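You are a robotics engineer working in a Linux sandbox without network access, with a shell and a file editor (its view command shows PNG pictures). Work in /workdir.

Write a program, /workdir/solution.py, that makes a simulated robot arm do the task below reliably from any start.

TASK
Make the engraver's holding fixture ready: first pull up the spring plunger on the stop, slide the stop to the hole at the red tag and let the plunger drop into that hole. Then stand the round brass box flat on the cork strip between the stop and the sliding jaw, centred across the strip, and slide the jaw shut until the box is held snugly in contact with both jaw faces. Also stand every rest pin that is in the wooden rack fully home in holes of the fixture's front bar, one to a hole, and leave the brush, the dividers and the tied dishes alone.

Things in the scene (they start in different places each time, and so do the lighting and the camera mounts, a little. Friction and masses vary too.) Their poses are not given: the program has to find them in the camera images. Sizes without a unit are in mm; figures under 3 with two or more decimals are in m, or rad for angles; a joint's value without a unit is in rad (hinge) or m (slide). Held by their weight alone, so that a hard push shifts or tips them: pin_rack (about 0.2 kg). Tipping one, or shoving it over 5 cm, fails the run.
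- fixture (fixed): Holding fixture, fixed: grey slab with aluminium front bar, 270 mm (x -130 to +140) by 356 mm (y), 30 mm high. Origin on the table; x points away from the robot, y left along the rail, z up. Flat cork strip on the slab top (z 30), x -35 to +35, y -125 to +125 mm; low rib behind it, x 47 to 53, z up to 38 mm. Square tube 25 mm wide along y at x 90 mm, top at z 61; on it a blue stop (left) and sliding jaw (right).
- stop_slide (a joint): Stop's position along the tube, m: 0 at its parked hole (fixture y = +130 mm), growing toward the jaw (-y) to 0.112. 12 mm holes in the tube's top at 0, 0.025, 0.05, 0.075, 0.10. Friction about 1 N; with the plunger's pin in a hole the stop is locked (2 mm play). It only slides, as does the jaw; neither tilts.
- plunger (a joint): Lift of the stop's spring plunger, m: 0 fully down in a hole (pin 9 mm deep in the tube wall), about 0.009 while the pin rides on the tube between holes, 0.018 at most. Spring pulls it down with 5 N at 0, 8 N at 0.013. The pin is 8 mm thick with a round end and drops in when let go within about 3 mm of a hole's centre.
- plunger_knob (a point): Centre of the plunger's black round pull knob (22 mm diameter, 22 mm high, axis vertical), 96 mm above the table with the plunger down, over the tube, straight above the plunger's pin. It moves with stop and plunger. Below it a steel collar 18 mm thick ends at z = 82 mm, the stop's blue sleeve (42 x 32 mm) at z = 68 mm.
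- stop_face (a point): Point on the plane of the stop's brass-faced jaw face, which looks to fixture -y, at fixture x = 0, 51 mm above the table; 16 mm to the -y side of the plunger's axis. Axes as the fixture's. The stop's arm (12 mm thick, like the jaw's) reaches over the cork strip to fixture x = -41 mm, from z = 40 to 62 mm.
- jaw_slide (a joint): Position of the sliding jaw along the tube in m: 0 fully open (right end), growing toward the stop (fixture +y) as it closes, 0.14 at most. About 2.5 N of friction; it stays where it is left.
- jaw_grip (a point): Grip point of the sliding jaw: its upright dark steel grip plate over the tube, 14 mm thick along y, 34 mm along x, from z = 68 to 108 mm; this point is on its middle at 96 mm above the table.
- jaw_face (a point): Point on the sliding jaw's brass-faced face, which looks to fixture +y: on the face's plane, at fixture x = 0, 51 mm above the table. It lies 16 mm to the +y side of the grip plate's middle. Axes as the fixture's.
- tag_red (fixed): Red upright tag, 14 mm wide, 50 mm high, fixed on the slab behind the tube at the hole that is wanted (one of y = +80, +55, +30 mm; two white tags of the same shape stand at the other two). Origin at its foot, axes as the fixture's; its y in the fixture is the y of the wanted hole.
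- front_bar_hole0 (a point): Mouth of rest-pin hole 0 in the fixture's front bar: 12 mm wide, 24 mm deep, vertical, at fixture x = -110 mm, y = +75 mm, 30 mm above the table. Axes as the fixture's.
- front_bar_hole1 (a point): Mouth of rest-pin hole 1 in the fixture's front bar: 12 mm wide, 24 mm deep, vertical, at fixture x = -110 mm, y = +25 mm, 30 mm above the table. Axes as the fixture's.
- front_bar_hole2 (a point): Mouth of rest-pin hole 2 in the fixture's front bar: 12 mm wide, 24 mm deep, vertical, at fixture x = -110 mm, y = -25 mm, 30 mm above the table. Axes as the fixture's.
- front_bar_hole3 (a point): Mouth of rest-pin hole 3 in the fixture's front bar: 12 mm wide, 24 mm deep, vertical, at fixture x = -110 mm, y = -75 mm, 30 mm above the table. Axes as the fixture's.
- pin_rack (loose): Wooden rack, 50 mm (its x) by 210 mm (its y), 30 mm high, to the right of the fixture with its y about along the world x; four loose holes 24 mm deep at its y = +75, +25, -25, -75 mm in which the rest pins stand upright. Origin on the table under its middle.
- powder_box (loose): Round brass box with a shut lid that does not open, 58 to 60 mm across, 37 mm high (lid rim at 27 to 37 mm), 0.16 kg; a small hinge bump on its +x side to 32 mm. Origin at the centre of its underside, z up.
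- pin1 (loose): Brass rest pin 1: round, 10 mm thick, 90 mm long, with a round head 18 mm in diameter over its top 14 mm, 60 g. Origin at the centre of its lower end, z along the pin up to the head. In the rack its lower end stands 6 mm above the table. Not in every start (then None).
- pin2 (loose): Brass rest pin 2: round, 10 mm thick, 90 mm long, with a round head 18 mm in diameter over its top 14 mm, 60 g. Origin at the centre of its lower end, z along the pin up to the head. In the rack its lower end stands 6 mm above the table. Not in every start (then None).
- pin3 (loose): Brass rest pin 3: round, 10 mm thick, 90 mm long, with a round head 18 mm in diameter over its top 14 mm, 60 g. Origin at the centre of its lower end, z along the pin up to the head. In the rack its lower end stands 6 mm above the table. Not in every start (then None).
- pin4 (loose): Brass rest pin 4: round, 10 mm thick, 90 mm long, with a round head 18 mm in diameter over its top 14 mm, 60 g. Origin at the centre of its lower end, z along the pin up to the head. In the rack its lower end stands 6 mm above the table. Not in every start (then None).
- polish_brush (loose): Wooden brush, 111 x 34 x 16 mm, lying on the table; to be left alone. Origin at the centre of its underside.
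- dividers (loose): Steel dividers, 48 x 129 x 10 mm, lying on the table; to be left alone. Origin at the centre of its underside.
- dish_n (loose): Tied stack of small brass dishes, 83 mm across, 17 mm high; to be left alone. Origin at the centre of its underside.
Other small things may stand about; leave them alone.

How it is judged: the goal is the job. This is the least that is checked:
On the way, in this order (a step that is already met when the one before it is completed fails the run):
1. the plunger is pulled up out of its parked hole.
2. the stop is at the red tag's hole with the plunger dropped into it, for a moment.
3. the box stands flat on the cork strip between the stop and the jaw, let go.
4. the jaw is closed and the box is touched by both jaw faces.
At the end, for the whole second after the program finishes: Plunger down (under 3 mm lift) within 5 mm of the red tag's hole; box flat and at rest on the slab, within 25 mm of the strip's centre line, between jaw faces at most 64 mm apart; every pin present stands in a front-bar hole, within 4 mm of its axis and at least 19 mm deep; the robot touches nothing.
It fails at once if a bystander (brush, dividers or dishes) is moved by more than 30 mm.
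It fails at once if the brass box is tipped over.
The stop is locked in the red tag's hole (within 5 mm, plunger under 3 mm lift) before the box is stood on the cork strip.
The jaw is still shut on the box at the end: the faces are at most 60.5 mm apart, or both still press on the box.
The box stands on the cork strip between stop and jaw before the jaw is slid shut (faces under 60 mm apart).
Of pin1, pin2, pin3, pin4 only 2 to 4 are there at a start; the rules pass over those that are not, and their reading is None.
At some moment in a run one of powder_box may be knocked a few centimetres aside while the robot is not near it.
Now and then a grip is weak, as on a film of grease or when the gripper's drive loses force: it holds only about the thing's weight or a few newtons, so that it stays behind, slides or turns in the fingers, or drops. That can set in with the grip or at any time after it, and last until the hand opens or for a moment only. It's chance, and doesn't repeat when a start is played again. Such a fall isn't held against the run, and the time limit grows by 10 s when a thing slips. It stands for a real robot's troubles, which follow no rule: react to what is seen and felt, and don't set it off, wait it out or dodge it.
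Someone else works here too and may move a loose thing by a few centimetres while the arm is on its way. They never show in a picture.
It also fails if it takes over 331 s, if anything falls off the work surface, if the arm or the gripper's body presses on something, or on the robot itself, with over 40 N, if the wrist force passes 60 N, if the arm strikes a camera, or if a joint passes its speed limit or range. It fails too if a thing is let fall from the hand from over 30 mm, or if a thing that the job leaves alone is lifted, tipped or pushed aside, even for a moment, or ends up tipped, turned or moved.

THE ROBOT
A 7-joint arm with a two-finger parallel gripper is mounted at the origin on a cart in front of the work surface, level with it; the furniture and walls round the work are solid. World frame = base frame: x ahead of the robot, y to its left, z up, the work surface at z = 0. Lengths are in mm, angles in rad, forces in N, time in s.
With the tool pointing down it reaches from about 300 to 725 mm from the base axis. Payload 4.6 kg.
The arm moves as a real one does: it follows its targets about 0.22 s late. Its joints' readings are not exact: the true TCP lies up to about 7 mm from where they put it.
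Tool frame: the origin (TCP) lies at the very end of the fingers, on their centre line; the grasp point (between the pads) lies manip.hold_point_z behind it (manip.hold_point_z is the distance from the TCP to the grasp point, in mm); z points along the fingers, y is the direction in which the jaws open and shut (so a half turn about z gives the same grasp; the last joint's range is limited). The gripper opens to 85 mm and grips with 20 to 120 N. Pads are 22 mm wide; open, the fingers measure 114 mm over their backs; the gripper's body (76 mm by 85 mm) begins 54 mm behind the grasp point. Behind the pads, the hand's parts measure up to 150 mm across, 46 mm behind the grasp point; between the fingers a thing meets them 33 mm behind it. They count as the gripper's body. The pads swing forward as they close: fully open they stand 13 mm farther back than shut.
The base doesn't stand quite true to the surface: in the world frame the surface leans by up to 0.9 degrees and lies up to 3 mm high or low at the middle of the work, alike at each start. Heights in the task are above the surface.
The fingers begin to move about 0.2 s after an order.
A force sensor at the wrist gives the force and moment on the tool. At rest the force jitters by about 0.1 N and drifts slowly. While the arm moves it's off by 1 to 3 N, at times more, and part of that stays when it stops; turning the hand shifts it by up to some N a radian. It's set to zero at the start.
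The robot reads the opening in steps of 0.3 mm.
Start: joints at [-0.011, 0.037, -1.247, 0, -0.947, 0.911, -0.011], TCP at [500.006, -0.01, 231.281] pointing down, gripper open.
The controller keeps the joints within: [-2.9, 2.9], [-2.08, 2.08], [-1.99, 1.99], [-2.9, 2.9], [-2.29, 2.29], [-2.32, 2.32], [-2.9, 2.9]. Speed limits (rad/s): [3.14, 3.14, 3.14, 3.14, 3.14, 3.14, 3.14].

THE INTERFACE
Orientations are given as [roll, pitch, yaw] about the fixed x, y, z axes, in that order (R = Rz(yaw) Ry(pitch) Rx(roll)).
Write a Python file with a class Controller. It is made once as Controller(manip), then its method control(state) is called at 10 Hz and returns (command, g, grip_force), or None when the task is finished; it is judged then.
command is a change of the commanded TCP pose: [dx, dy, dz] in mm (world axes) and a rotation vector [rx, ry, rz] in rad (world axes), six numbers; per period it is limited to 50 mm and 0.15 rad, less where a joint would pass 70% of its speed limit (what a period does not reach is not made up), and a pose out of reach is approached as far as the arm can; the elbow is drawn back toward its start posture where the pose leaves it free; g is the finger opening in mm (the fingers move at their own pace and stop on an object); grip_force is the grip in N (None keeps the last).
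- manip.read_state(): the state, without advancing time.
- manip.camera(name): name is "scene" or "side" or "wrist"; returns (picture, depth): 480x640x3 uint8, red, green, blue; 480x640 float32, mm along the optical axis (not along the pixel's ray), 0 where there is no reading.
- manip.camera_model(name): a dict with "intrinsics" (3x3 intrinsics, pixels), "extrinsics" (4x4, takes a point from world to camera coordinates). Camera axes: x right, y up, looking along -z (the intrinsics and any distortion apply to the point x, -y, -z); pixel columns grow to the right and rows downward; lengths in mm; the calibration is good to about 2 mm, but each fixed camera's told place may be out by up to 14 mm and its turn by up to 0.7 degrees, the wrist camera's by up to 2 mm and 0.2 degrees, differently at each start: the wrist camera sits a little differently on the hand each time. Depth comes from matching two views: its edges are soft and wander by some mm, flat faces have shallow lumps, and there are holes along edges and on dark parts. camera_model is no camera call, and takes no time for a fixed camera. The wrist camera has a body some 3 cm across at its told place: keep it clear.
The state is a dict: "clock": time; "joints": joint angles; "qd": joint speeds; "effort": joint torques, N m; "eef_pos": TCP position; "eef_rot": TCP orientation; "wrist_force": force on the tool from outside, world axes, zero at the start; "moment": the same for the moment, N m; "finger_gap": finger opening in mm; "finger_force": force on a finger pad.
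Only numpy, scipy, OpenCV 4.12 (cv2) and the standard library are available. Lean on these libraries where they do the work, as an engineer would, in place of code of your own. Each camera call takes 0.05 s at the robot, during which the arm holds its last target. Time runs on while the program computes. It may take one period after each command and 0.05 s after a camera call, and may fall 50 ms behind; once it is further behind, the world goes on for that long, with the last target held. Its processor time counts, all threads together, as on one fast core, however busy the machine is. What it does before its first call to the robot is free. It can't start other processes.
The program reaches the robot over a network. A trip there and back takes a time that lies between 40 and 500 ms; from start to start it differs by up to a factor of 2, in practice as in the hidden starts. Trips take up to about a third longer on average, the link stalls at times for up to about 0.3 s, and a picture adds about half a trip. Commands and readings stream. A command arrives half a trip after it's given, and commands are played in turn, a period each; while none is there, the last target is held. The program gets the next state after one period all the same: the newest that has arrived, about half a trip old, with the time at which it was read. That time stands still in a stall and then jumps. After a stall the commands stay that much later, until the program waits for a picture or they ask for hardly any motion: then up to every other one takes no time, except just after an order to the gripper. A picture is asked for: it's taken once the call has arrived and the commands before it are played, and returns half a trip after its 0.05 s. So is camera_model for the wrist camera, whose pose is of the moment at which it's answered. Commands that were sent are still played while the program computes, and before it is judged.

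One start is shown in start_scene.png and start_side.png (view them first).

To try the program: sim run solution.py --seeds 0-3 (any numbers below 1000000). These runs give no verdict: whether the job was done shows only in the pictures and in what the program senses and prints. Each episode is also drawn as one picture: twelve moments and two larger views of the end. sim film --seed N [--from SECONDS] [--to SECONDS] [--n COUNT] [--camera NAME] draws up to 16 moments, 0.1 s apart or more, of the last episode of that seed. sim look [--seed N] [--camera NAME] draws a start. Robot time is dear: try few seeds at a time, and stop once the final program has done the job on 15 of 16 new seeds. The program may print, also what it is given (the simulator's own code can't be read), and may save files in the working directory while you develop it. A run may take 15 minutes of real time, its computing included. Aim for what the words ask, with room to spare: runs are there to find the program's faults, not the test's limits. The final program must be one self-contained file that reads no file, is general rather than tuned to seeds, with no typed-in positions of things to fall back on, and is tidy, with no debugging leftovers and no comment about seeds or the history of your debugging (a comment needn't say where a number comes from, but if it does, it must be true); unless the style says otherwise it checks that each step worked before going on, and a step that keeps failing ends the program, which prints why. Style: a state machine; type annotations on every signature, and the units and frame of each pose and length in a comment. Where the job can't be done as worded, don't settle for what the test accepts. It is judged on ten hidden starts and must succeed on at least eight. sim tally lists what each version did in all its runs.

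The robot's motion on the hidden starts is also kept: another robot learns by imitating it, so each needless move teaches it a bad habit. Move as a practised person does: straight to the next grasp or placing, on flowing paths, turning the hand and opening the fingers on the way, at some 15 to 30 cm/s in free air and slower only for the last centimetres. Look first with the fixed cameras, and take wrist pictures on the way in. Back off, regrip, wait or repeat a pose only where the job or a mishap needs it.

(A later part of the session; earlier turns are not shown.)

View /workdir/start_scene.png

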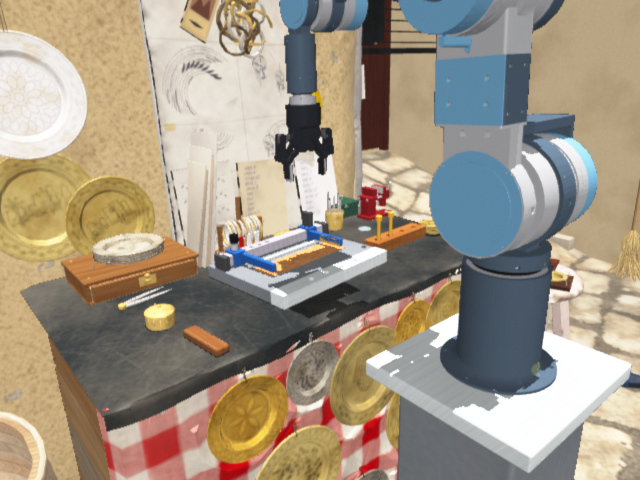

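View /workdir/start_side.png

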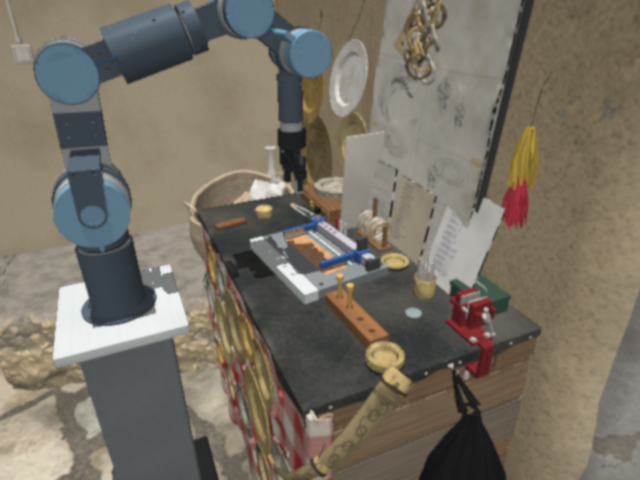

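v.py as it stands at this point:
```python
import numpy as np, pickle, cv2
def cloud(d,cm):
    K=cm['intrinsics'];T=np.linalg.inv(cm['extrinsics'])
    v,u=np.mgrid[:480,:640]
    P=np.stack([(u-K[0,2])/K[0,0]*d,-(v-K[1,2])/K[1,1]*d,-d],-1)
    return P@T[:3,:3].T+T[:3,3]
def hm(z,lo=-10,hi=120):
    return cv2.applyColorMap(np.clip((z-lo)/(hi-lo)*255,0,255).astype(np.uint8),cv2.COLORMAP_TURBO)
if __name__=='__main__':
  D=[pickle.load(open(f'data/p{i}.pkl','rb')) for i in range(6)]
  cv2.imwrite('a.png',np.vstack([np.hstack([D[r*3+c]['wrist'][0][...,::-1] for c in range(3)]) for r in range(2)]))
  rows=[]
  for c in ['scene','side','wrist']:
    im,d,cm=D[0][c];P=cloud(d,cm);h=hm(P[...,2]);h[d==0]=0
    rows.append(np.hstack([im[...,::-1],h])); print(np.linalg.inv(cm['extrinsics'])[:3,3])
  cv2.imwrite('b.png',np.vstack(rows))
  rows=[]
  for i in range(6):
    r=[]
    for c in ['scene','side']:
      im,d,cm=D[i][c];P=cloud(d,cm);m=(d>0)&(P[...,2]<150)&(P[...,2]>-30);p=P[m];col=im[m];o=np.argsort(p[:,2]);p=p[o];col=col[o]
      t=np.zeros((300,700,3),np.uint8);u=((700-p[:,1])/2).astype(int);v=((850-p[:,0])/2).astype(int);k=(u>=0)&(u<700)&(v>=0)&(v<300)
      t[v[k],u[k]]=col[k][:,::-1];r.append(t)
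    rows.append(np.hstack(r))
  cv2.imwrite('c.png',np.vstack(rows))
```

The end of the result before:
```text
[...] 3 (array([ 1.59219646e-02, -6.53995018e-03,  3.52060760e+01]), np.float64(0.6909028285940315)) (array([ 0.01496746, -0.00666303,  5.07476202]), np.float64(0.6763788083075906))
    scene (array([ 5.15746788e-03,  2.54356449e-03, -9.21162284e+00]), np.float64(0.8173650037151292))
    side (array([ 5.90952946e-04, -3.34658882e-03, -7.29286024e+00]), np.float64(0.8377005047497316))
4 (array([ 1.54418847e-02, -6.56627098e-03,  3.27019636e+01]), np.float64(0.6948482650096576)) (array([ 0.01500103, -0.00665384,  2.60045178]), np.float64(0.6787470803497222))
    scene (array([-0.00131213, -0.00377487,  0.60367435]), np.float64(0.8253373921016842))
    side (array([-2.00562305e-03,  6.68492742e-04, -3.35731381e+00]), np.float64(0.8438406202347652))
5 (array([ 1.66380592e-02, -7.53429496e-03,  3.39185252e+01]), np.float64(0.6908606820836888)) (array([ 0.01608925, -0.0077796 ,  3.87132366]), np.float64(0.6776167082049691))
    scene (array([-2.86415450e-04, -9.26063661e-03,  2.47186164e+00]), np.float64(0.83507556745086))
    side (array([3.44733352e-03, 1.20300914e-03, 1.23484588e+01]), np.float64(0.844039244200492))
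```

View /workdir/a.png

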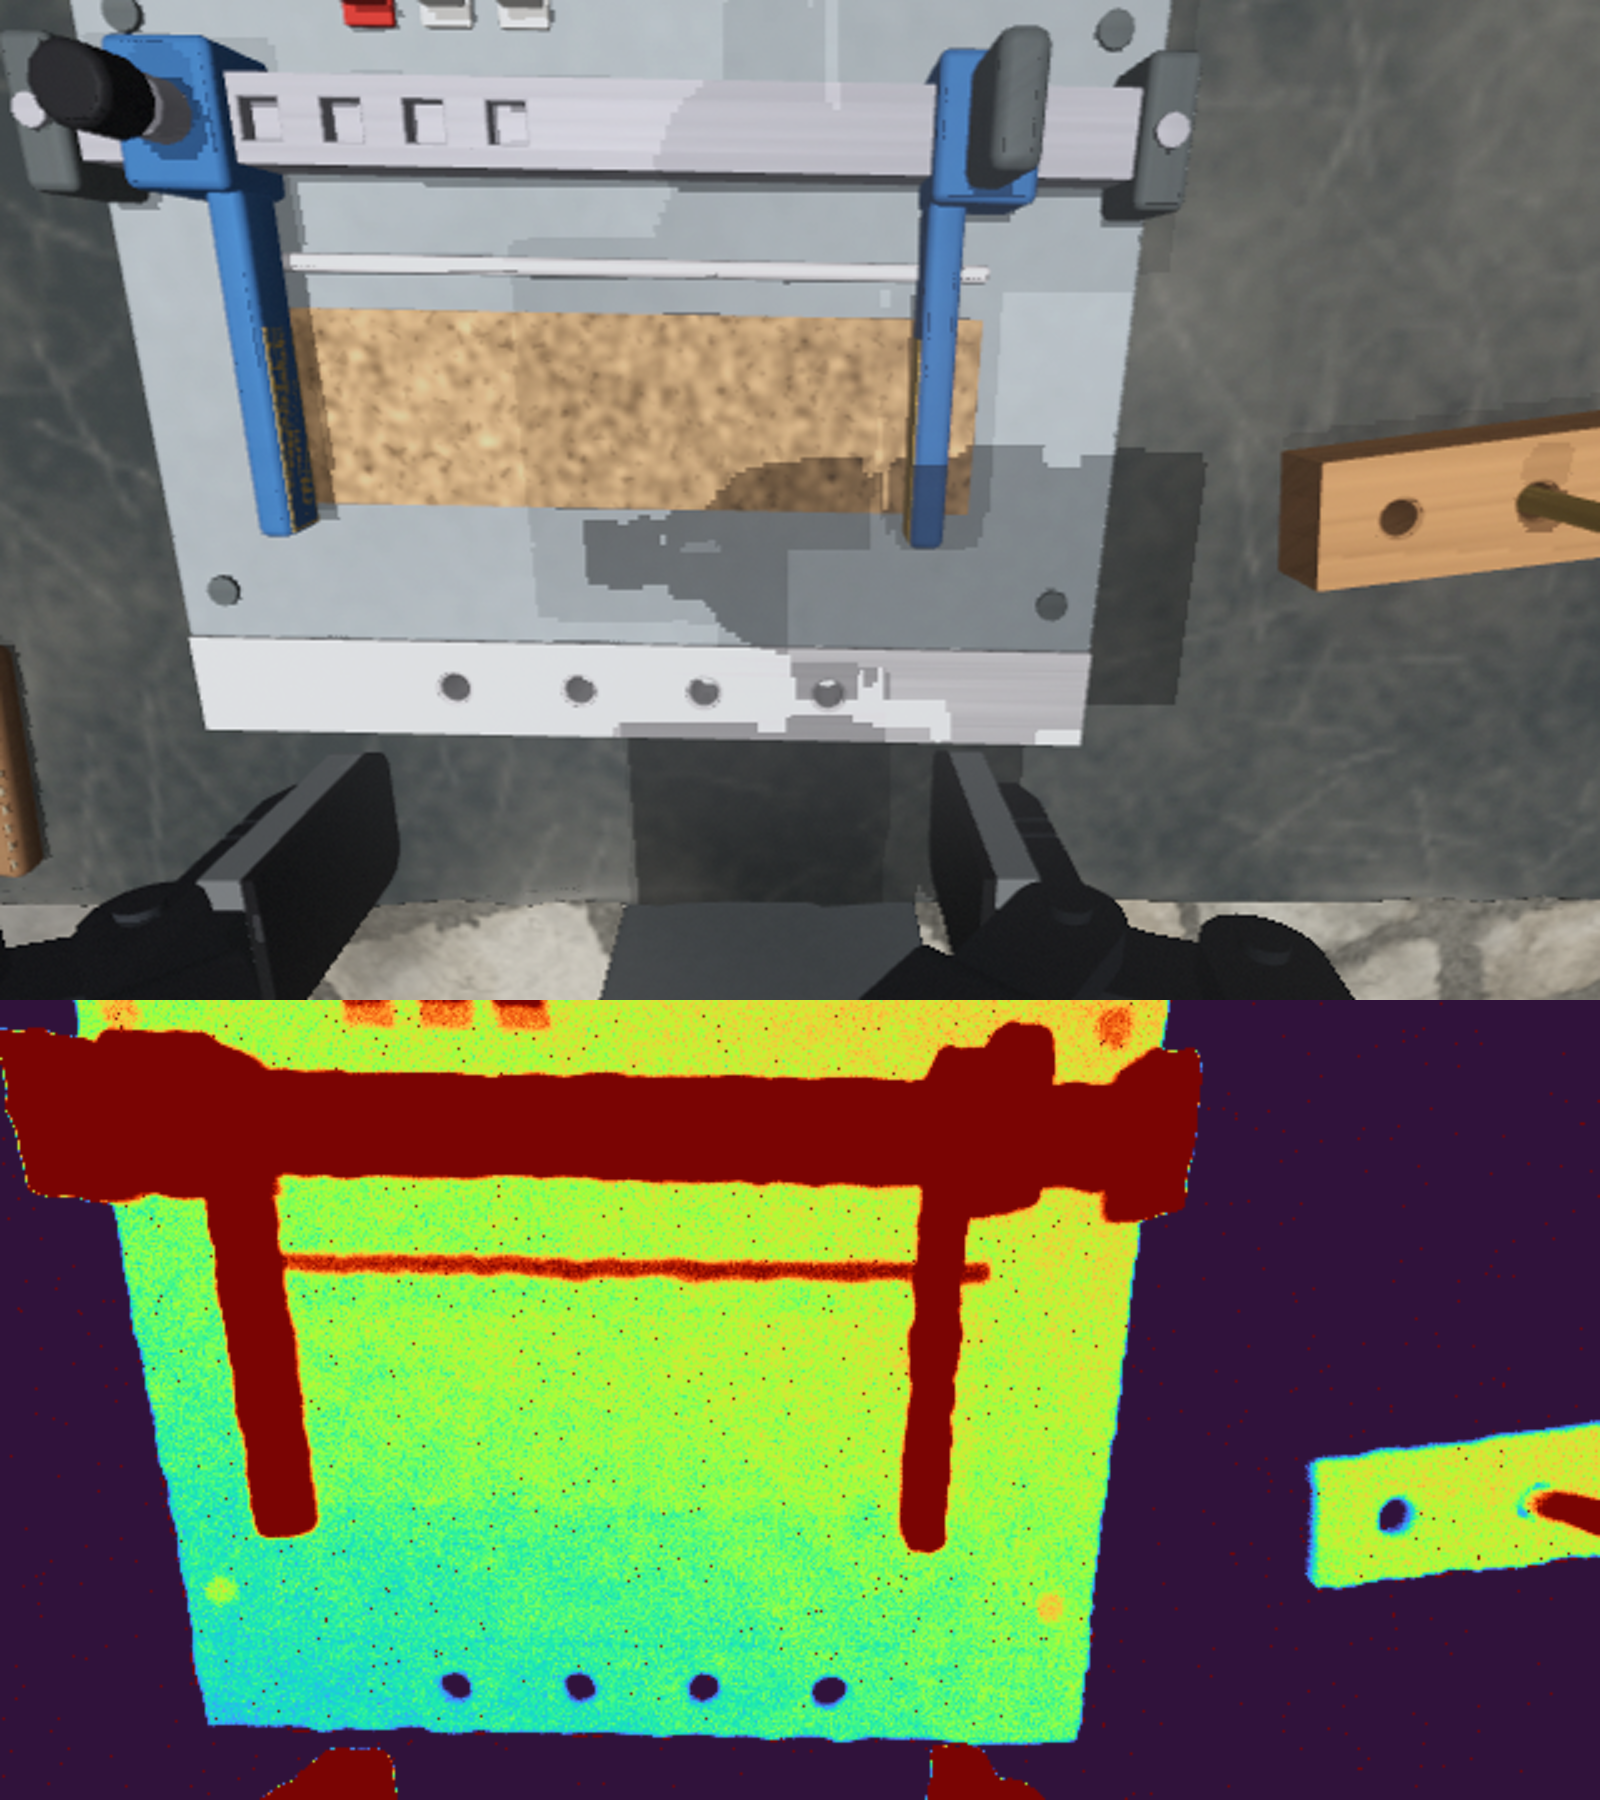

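```bash
cd /workdir; cat > a2.py <<'E'
from v import *
from scipy.ndimage import map_coordinates
from scipy.optimize import least_squares
D=[pickle.load(open(f'data/p{i}.pkl','rb')) for i in range(6)]
def plane(p):
    A=np.c_[p[:,0],p[:,1],np.ones(len(p))]
    c=np.array([0,0,np.median(p[:,2])])
    for t in (6,3,2,1.5,1.5):
        m=np.abs(A@c-p[:,2])<t
        c=np.linalg.lstsq(A[m],p[m,2],rcond=None)[0]
    return c
def proj(p,cm):
    K=cm['intrinsics'];E=cm['extrinsics'];q=p@E[:3,:3].T+E[:3,3]
    return K[0,2]+K[0,0]*q[...,0]/-q[...,2],K[1,2]-K[1,1]*q[...,1]/-q[...,2]
def frame(c,x,y,a):
    n=np.array([-c[0],-c[1],1]);n/=np.linalg.norm(n);ex=np.array([np.cos(a),np.sin(a),0]);ex[2]=c[:2]@ex[:2];ex/=np.linalg.norm(ex)
    return np.c_[ex,np.cross(n,ex),n],np.array([x,y,c@[x,y,1]])
outs=[]
for i in range(6):
    im,d,cm=D[i]['wrist'];P=cloud(d,cm);z=P[...,2]
    c=plane(P[(d>0)&(z>22)&(z<45)]);h=z-(P[...,:2]@c[:2]+c[2])
    m=((abs(h)<4)&(d>0)).astype(np.uint8);m=cv2.morphologyEx(m,cv2.MORPH_OPEN,np.ones((3,3)))
    n,l,s,_=cv2.connectedComponentsWithStats(m);k=1+np.argmax(s[1:,4]);p=P[l==k][:,:2].astype(np.float32)
    (cx,cy),(w,hh),a=cv2.minAreaRect(p);a=(np.radians(a)+np.pi/4)%(np.pi/2)-np.pi/4
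    R=np.array([[np.cos(a),-np.sin(a)],[np.sin(a),np.cos(a)]]);q=p@R
    o=R@[q[:,0].min()+130,(q[:,1].min()+q[:,1].max())/2]
    R,o=frame(c,*o,a);print(i,o,np.degrees(a),w,hh)
    g=im.astype(float).mean(2)
    s=np.arange(-5,5.01,.25)
    for name,pts,nr in [('front',[(-130,y,0) for y in range(-160,161,40)],(-1,0,0)),('left',[(x,178,0) for x in range(-120,60,20)],(0,1,0)),('right',[(x,-178,0) for x in range(-120,60,20)],(0,-1,0)),('cork-',[(-35,y,0) for y in range(-80,81,20)],(-1,0,0)),('cork+',[(35,y,0) for y in range(-80,81,20)],(1,0,0))]:
        W=(np.array(pts)[:,None]+s[None,:,None]*np.array(nr))@R.T+o
        gg=g if name[0]!='c' else (im[...,0].astype(float)-im[...,2])
        u,v=proj(W,cm);pr=map_coordinates(gg,[v,u],order=1);gr=-np.gradient(pr,axis=1)
        k=gr.argmax(1);w=np.clip(gr,0,None)*(abs(s[None]-s[k][:,None])<1.6)
        print('  ',name,np.round((w*s).sum(1)/w.sum(1),2))
    X,Y=np.meshgrid(np.arange(-95,-125,-.2),np.arange(95,-95,-.2),indexing='ij');W=np.stack([X,Y,0*X],-1)@R.T+o
    u,v=proj(W,cm);r=cv2.remap(im[...,::-1],u.astype('f'),v.astype('f'),cv2.INTER_CUBIC)
    for y in (75,25,-25,-75): cv2.circle(r,(int((95-y)*5),75),30,(0,0,255),1)
    outs.append(r)
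cv2.imwrite('a.png',np.vstack(outs))
f=[]
for i in range(6):
    im,d,cm=D[i]['wrist'];g=np.clip(im[280:440,60:460,::-1].astype(float)*2.5,0,255).astype(np.uint8)
    h=hm(d[280:440,60:460],100,180);f.append(cv2.resize(np.hstack([g,h]),None,fx=2,fy=2))
cv2.imwrite('b.png',np.vstack(f))
E
python3 a2.py
```

View /workdir/a.png

View /workdir/b.png

```text
0 [556.64529304   9.32246228  34.34535058] 2.354943752288816 209.09500122070312 359.6239929199219
   front [-0.42 -0.64 -1.17 -1.37 -1.89 -2.2  -2.68 -3.01 -3.35]
   left [ 0.81  0.52 -0.71 -0.92 -1.12 -1.29 -1.54 -1.72 -2.  ]
   right [ 0.82  0.99  0.2   0.39  0.48  0.7  -2.11  0.89  0.89]
   cork- [-1.49 -1.61 -1.65 -2.05 -2.23 -2.35 -2.62 -2.85 -2.94]
   cork+ [1.8  1.96 2.2  2.43 2.62 2.74 2.87 3.11 3.32]
1 [561.87620049 -15.82637688  34.27811933] 3.3561797142028795 209.80714416503906 358.21063232421875
   front [-0.77 -0.8  -1.36 -1.44 -1.7  -1.76 -1.94 -2.19 -2.08]
   left [ 0.75  0.62 -0.52 -0.71 -0.87 -0.87 -1.11 -1.27 -1.25]
   right [ 0.4   0.57 -0.57 -0.56 -0.39 -0.66 -0.48 -0.56 -0.26]
   cork- [-1.51 -1.5  -1.67 -1.77 -1.81 -1.98 -2.   -2.11 -2.24]
   cork+ [1.75 1.76 1.91 1.9  2.12 2.04 2.2  2.45 2.44]
2 [539.48711009  13.63906873  34.08530401] 0.9621461033821077 208.17066955566406 359.5549621582031
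   front [-0.52 -1.1  -1.55 -1.9  -2.24 -2.75 -2.8  -3.22 -3.63]
   left [ 1.19  0.8  -0.69 -0.78 -1.02 -1.23 -1.41 -1.5  -1.85]
   right [ 0.84  1.02 -0.09  0.24  0.23  0.46  0.53  0.66  0.91]
   cork- [-1.78 -2.03 -2.   -2.42 -2.53 -2.9  -2.85 -3.07 -3.4 ]
   cork+ [2.09 2.33 2.62 2.78 2.84 3.08 3.41 3.47 3.66]
3 [549.76709142 -15.15712305  35.46071411] -0.23013305664061812 358.22064208984375 207.0640106201172
   front [-0.43 -1.07 -1.19 -1.68 -1.82 -2.18 -2.41 -2.74 -2.88]
   left [-0.03 -0.09 -1.5  -1.68 -1.86 -2.12 -2.28 -2.4  -2.69]
   right [ 0.1   0.24 -0.72 -0.76 -0.38 -0.2  -0.25 -0.09  0.07]
   cork- [-1.08 -1.12 -1.29 -1.42 -1.65 -1.68 -1.92 -2.24 -2.48]
   cork+ [1.24 1.33 1.46 1.6  1.74 2.08 2.17 2.39 2.5 ]
4 [538.01699246  38.79559933  32.41659979] -0.45207977294921187 359.69097900390625 209.6497802734375
   front [-1.5  -2.02 -2.44 -2.68 -3.19 -3.6  -3.63 -4.12 -4.42]
   left [-0.02 -0.46 -1.96 -2.07 -2.28 -2.51 -2.71 -2.92 -3.1 ]
   right [1.   1.04 0.29 0.69 0.78 0.79 1.18 1.24 1.49]
   cork- [-2.33 -2.56 -2.51 -2.89 -2.99 -3.23 -3.59 -3.68 -3.96]
   cork+ [2.49 2.72 2.81 3.1  3.17 3.41 3.62 3.97 4.02]
5 [540.80309026  33.20679605  33.68169724] 6.06775951385498 208.41769409179688 357.1260986328125
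   front [-1.14 -1.2  -1.26 -1.33 -1.42 -1.35 -1.6  -1.62 -1.9 ]
   left [-0.76 -1.11 -2.56 -2.59 -1.5  -2.27 -2.41 -2.49 -2.46]
   right [ 0.94  1.12  0.05  0.05  0.39 -0.1  -0.19  0.27  0.42]
   cork- [-1.11 -1.29 -1.26 -1.07 -1.27 -1.3  -1.36 -1.48 -1.43]
   cork+ [1.37 1.28 1.35 1.37 1.41 1.34 1.45 1.48 1.7 ]
```

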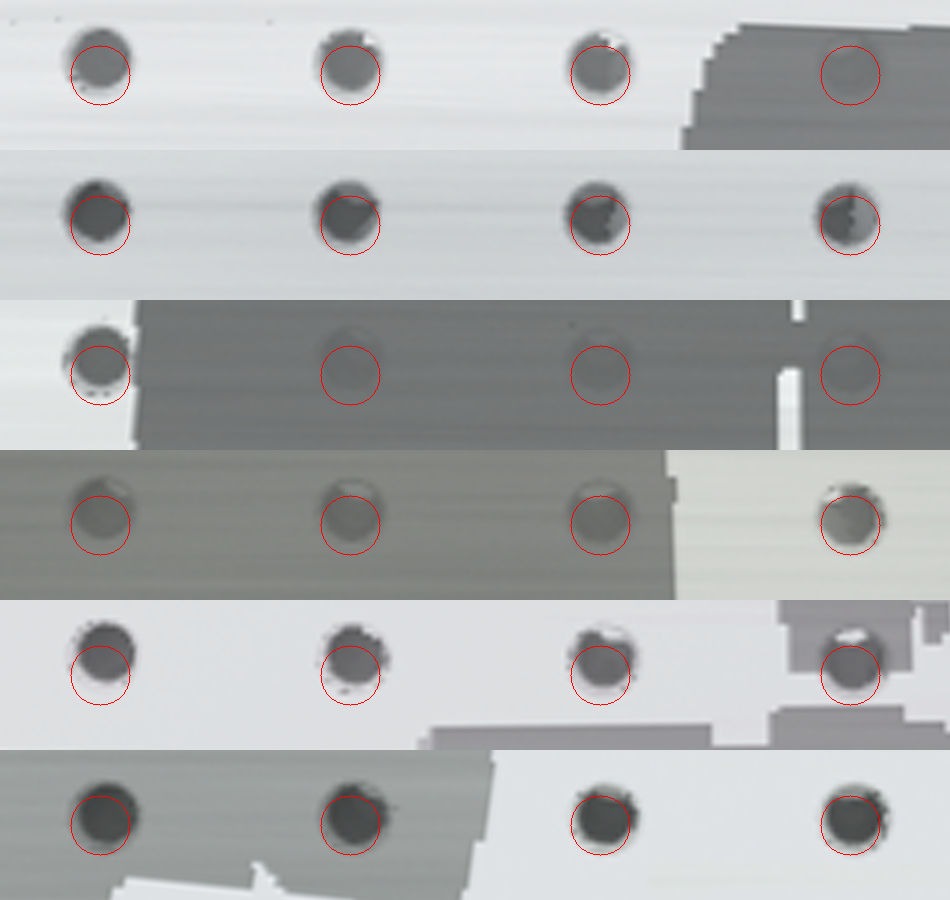

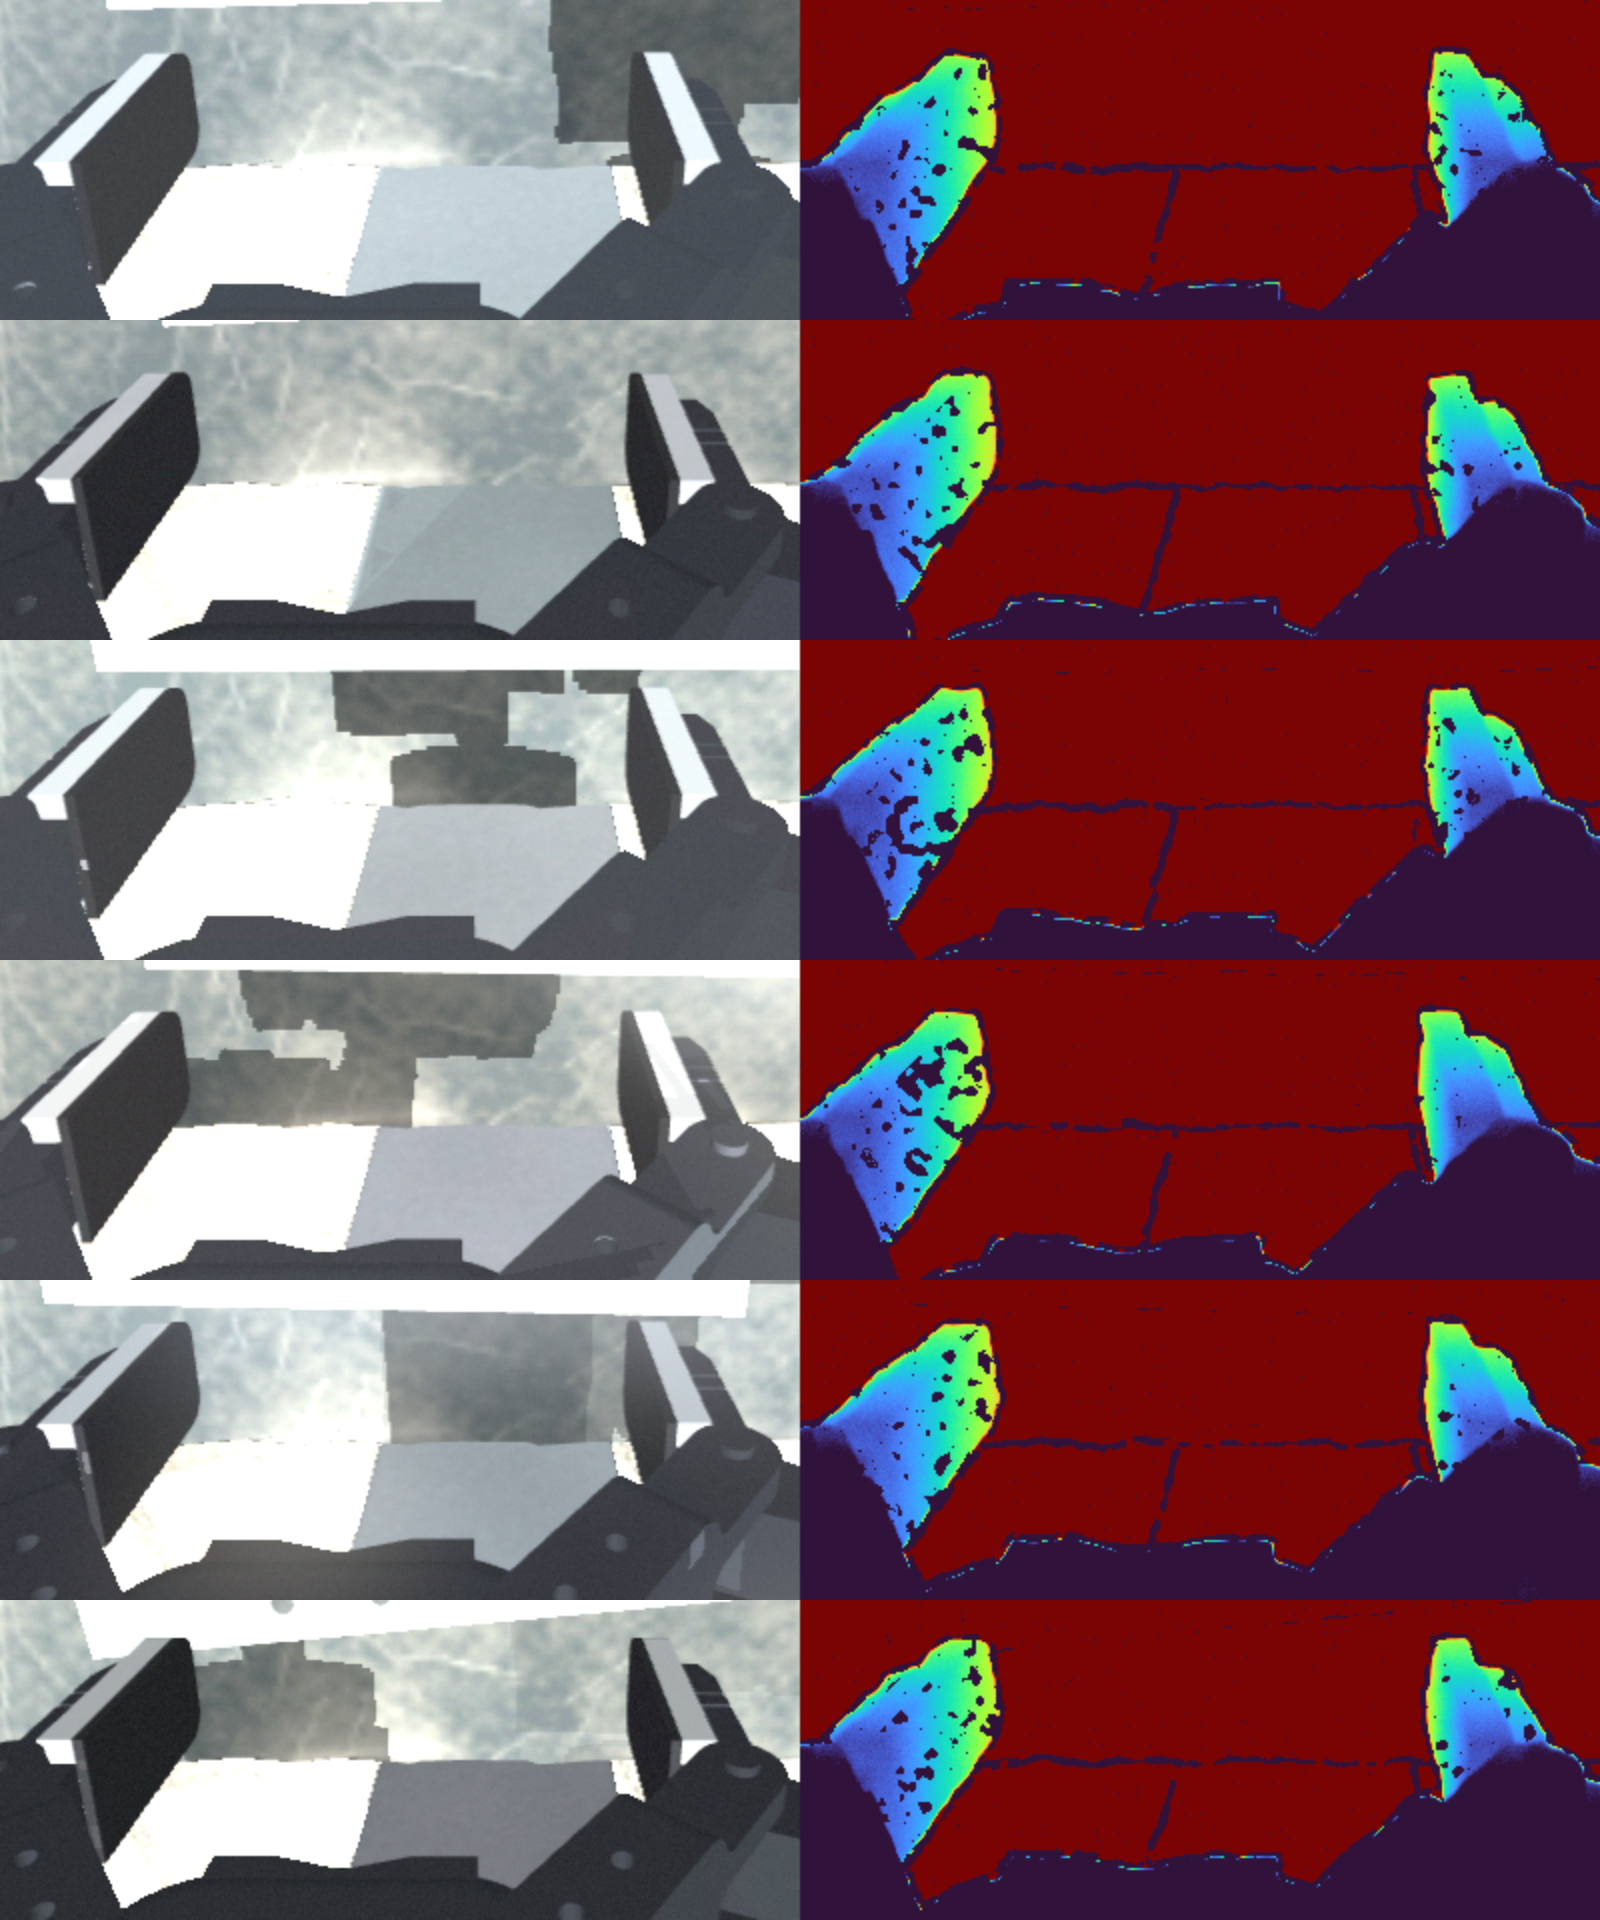

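```bash
cd /workdir; cat > a3.py <<'E'
from v import *
from scipy.spatial.transform import Rotation as Rot
D=[pickle.load(open(f'data/p{i}.pkl','rb')) for i in range(6)]
def proj(p,cm):
    K=cm['intrinsics'];E=cm['extrinsics'];q=p@E[:3,:3].T+E[:3,3]
    return K[0,2]+K[0,0]*q[...,0]/-q[...,2],K[1,2]-K[1,1]*q[...,1]/-q[...,2]
rows=[]
for i in range(6):
    im,d,cm=D[i]['wrist'];st=D[i]['state'];T=np.eye(4);T[:3,:3]=Rot.from_euler('xyz',st['eef_rot']).as_matrix();T[:3,3]=st['eef_pos']
    cm=dict(cm);cm['extrinsics']=cm['extrinsics']@T
    if i==0: print(np.linalg.inv(cm['extrinsics']).round(4))
    P=cloud(d,cm);r=[]
    for sg in (-1,1):
        m=(d>0)&(abs(P[...,1]-sg*42.7)<4)&(abs(P[...,0])<6)&(P[...,2]>-42)&(P[...,2]<-20)
        m2=(d>0)&(abs(P[...,1]-sg*47)<2)&(abs(P[...,0]-11)<4)&(P[...,2]>-42)&(P[...,2]<-20)
        print(i,sg,m.sum(),np.median(P[m][:,1]).round(2),m2.sum(),np.median(P[m2][:,0]).round(2))
        X,Z=np.meshgrid(np.arange(-20,20,.125),np.arange(-55,0,.125),indexing='ij')
        u,v=proj(np.stack([X,0*X+sg*42.7,Z],-1),cm);a=cv2.remap(np.clip(im[...,::-1]*2.5,0,255).astype(np.uint8),u.astype('f'),v.astype('f'),cv2.INTER_LINEAR)
        cv2.rectangle(a,(int((55-50.5)*8),9*8),((55-13)*8,31*8),(0,0,255),1);r.append(a)
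    rows.append(np.hstack(r))
cv2.imwrite('a.png',np.hstack([np.vstack(rows[:3]),np.vstack(rows[3:])]))
E
python3 a3.py
```

View /workdir/a.png

```text
[[-4.000000e-04  9.571000e-01  2.896000e-01  7.401730e+01]
 [ 1.000000e+00  5.000000e-04 -4.000000e-04  1.882130e+01]
 [-5.000000e-04  2.896000e-01 -9.571000e-01 -1.425786e+02]
 [ 0.000000e+00  0.000000e+00  0.000000e+00  1.000000e+00]]
0 -1 917 -43.12 361 9.71
0 1 362 42.63 362 9.99
1 -1 976 -43.41 374 9.65
1 1 345 42.2 315 9.34
2 -1 904 -43.69 399 11.18
2 1 361 42.04 340 11.12
3 -1 808 -44.86 385 10.31
3 1 352 40.37 220 10.24
4 -1 955 -43.52 386 11.44
4 1 357 41.96 312 11.53
5 -1 937 -43.03 342 12.68
5 1 339 42.28 335 12.32
```

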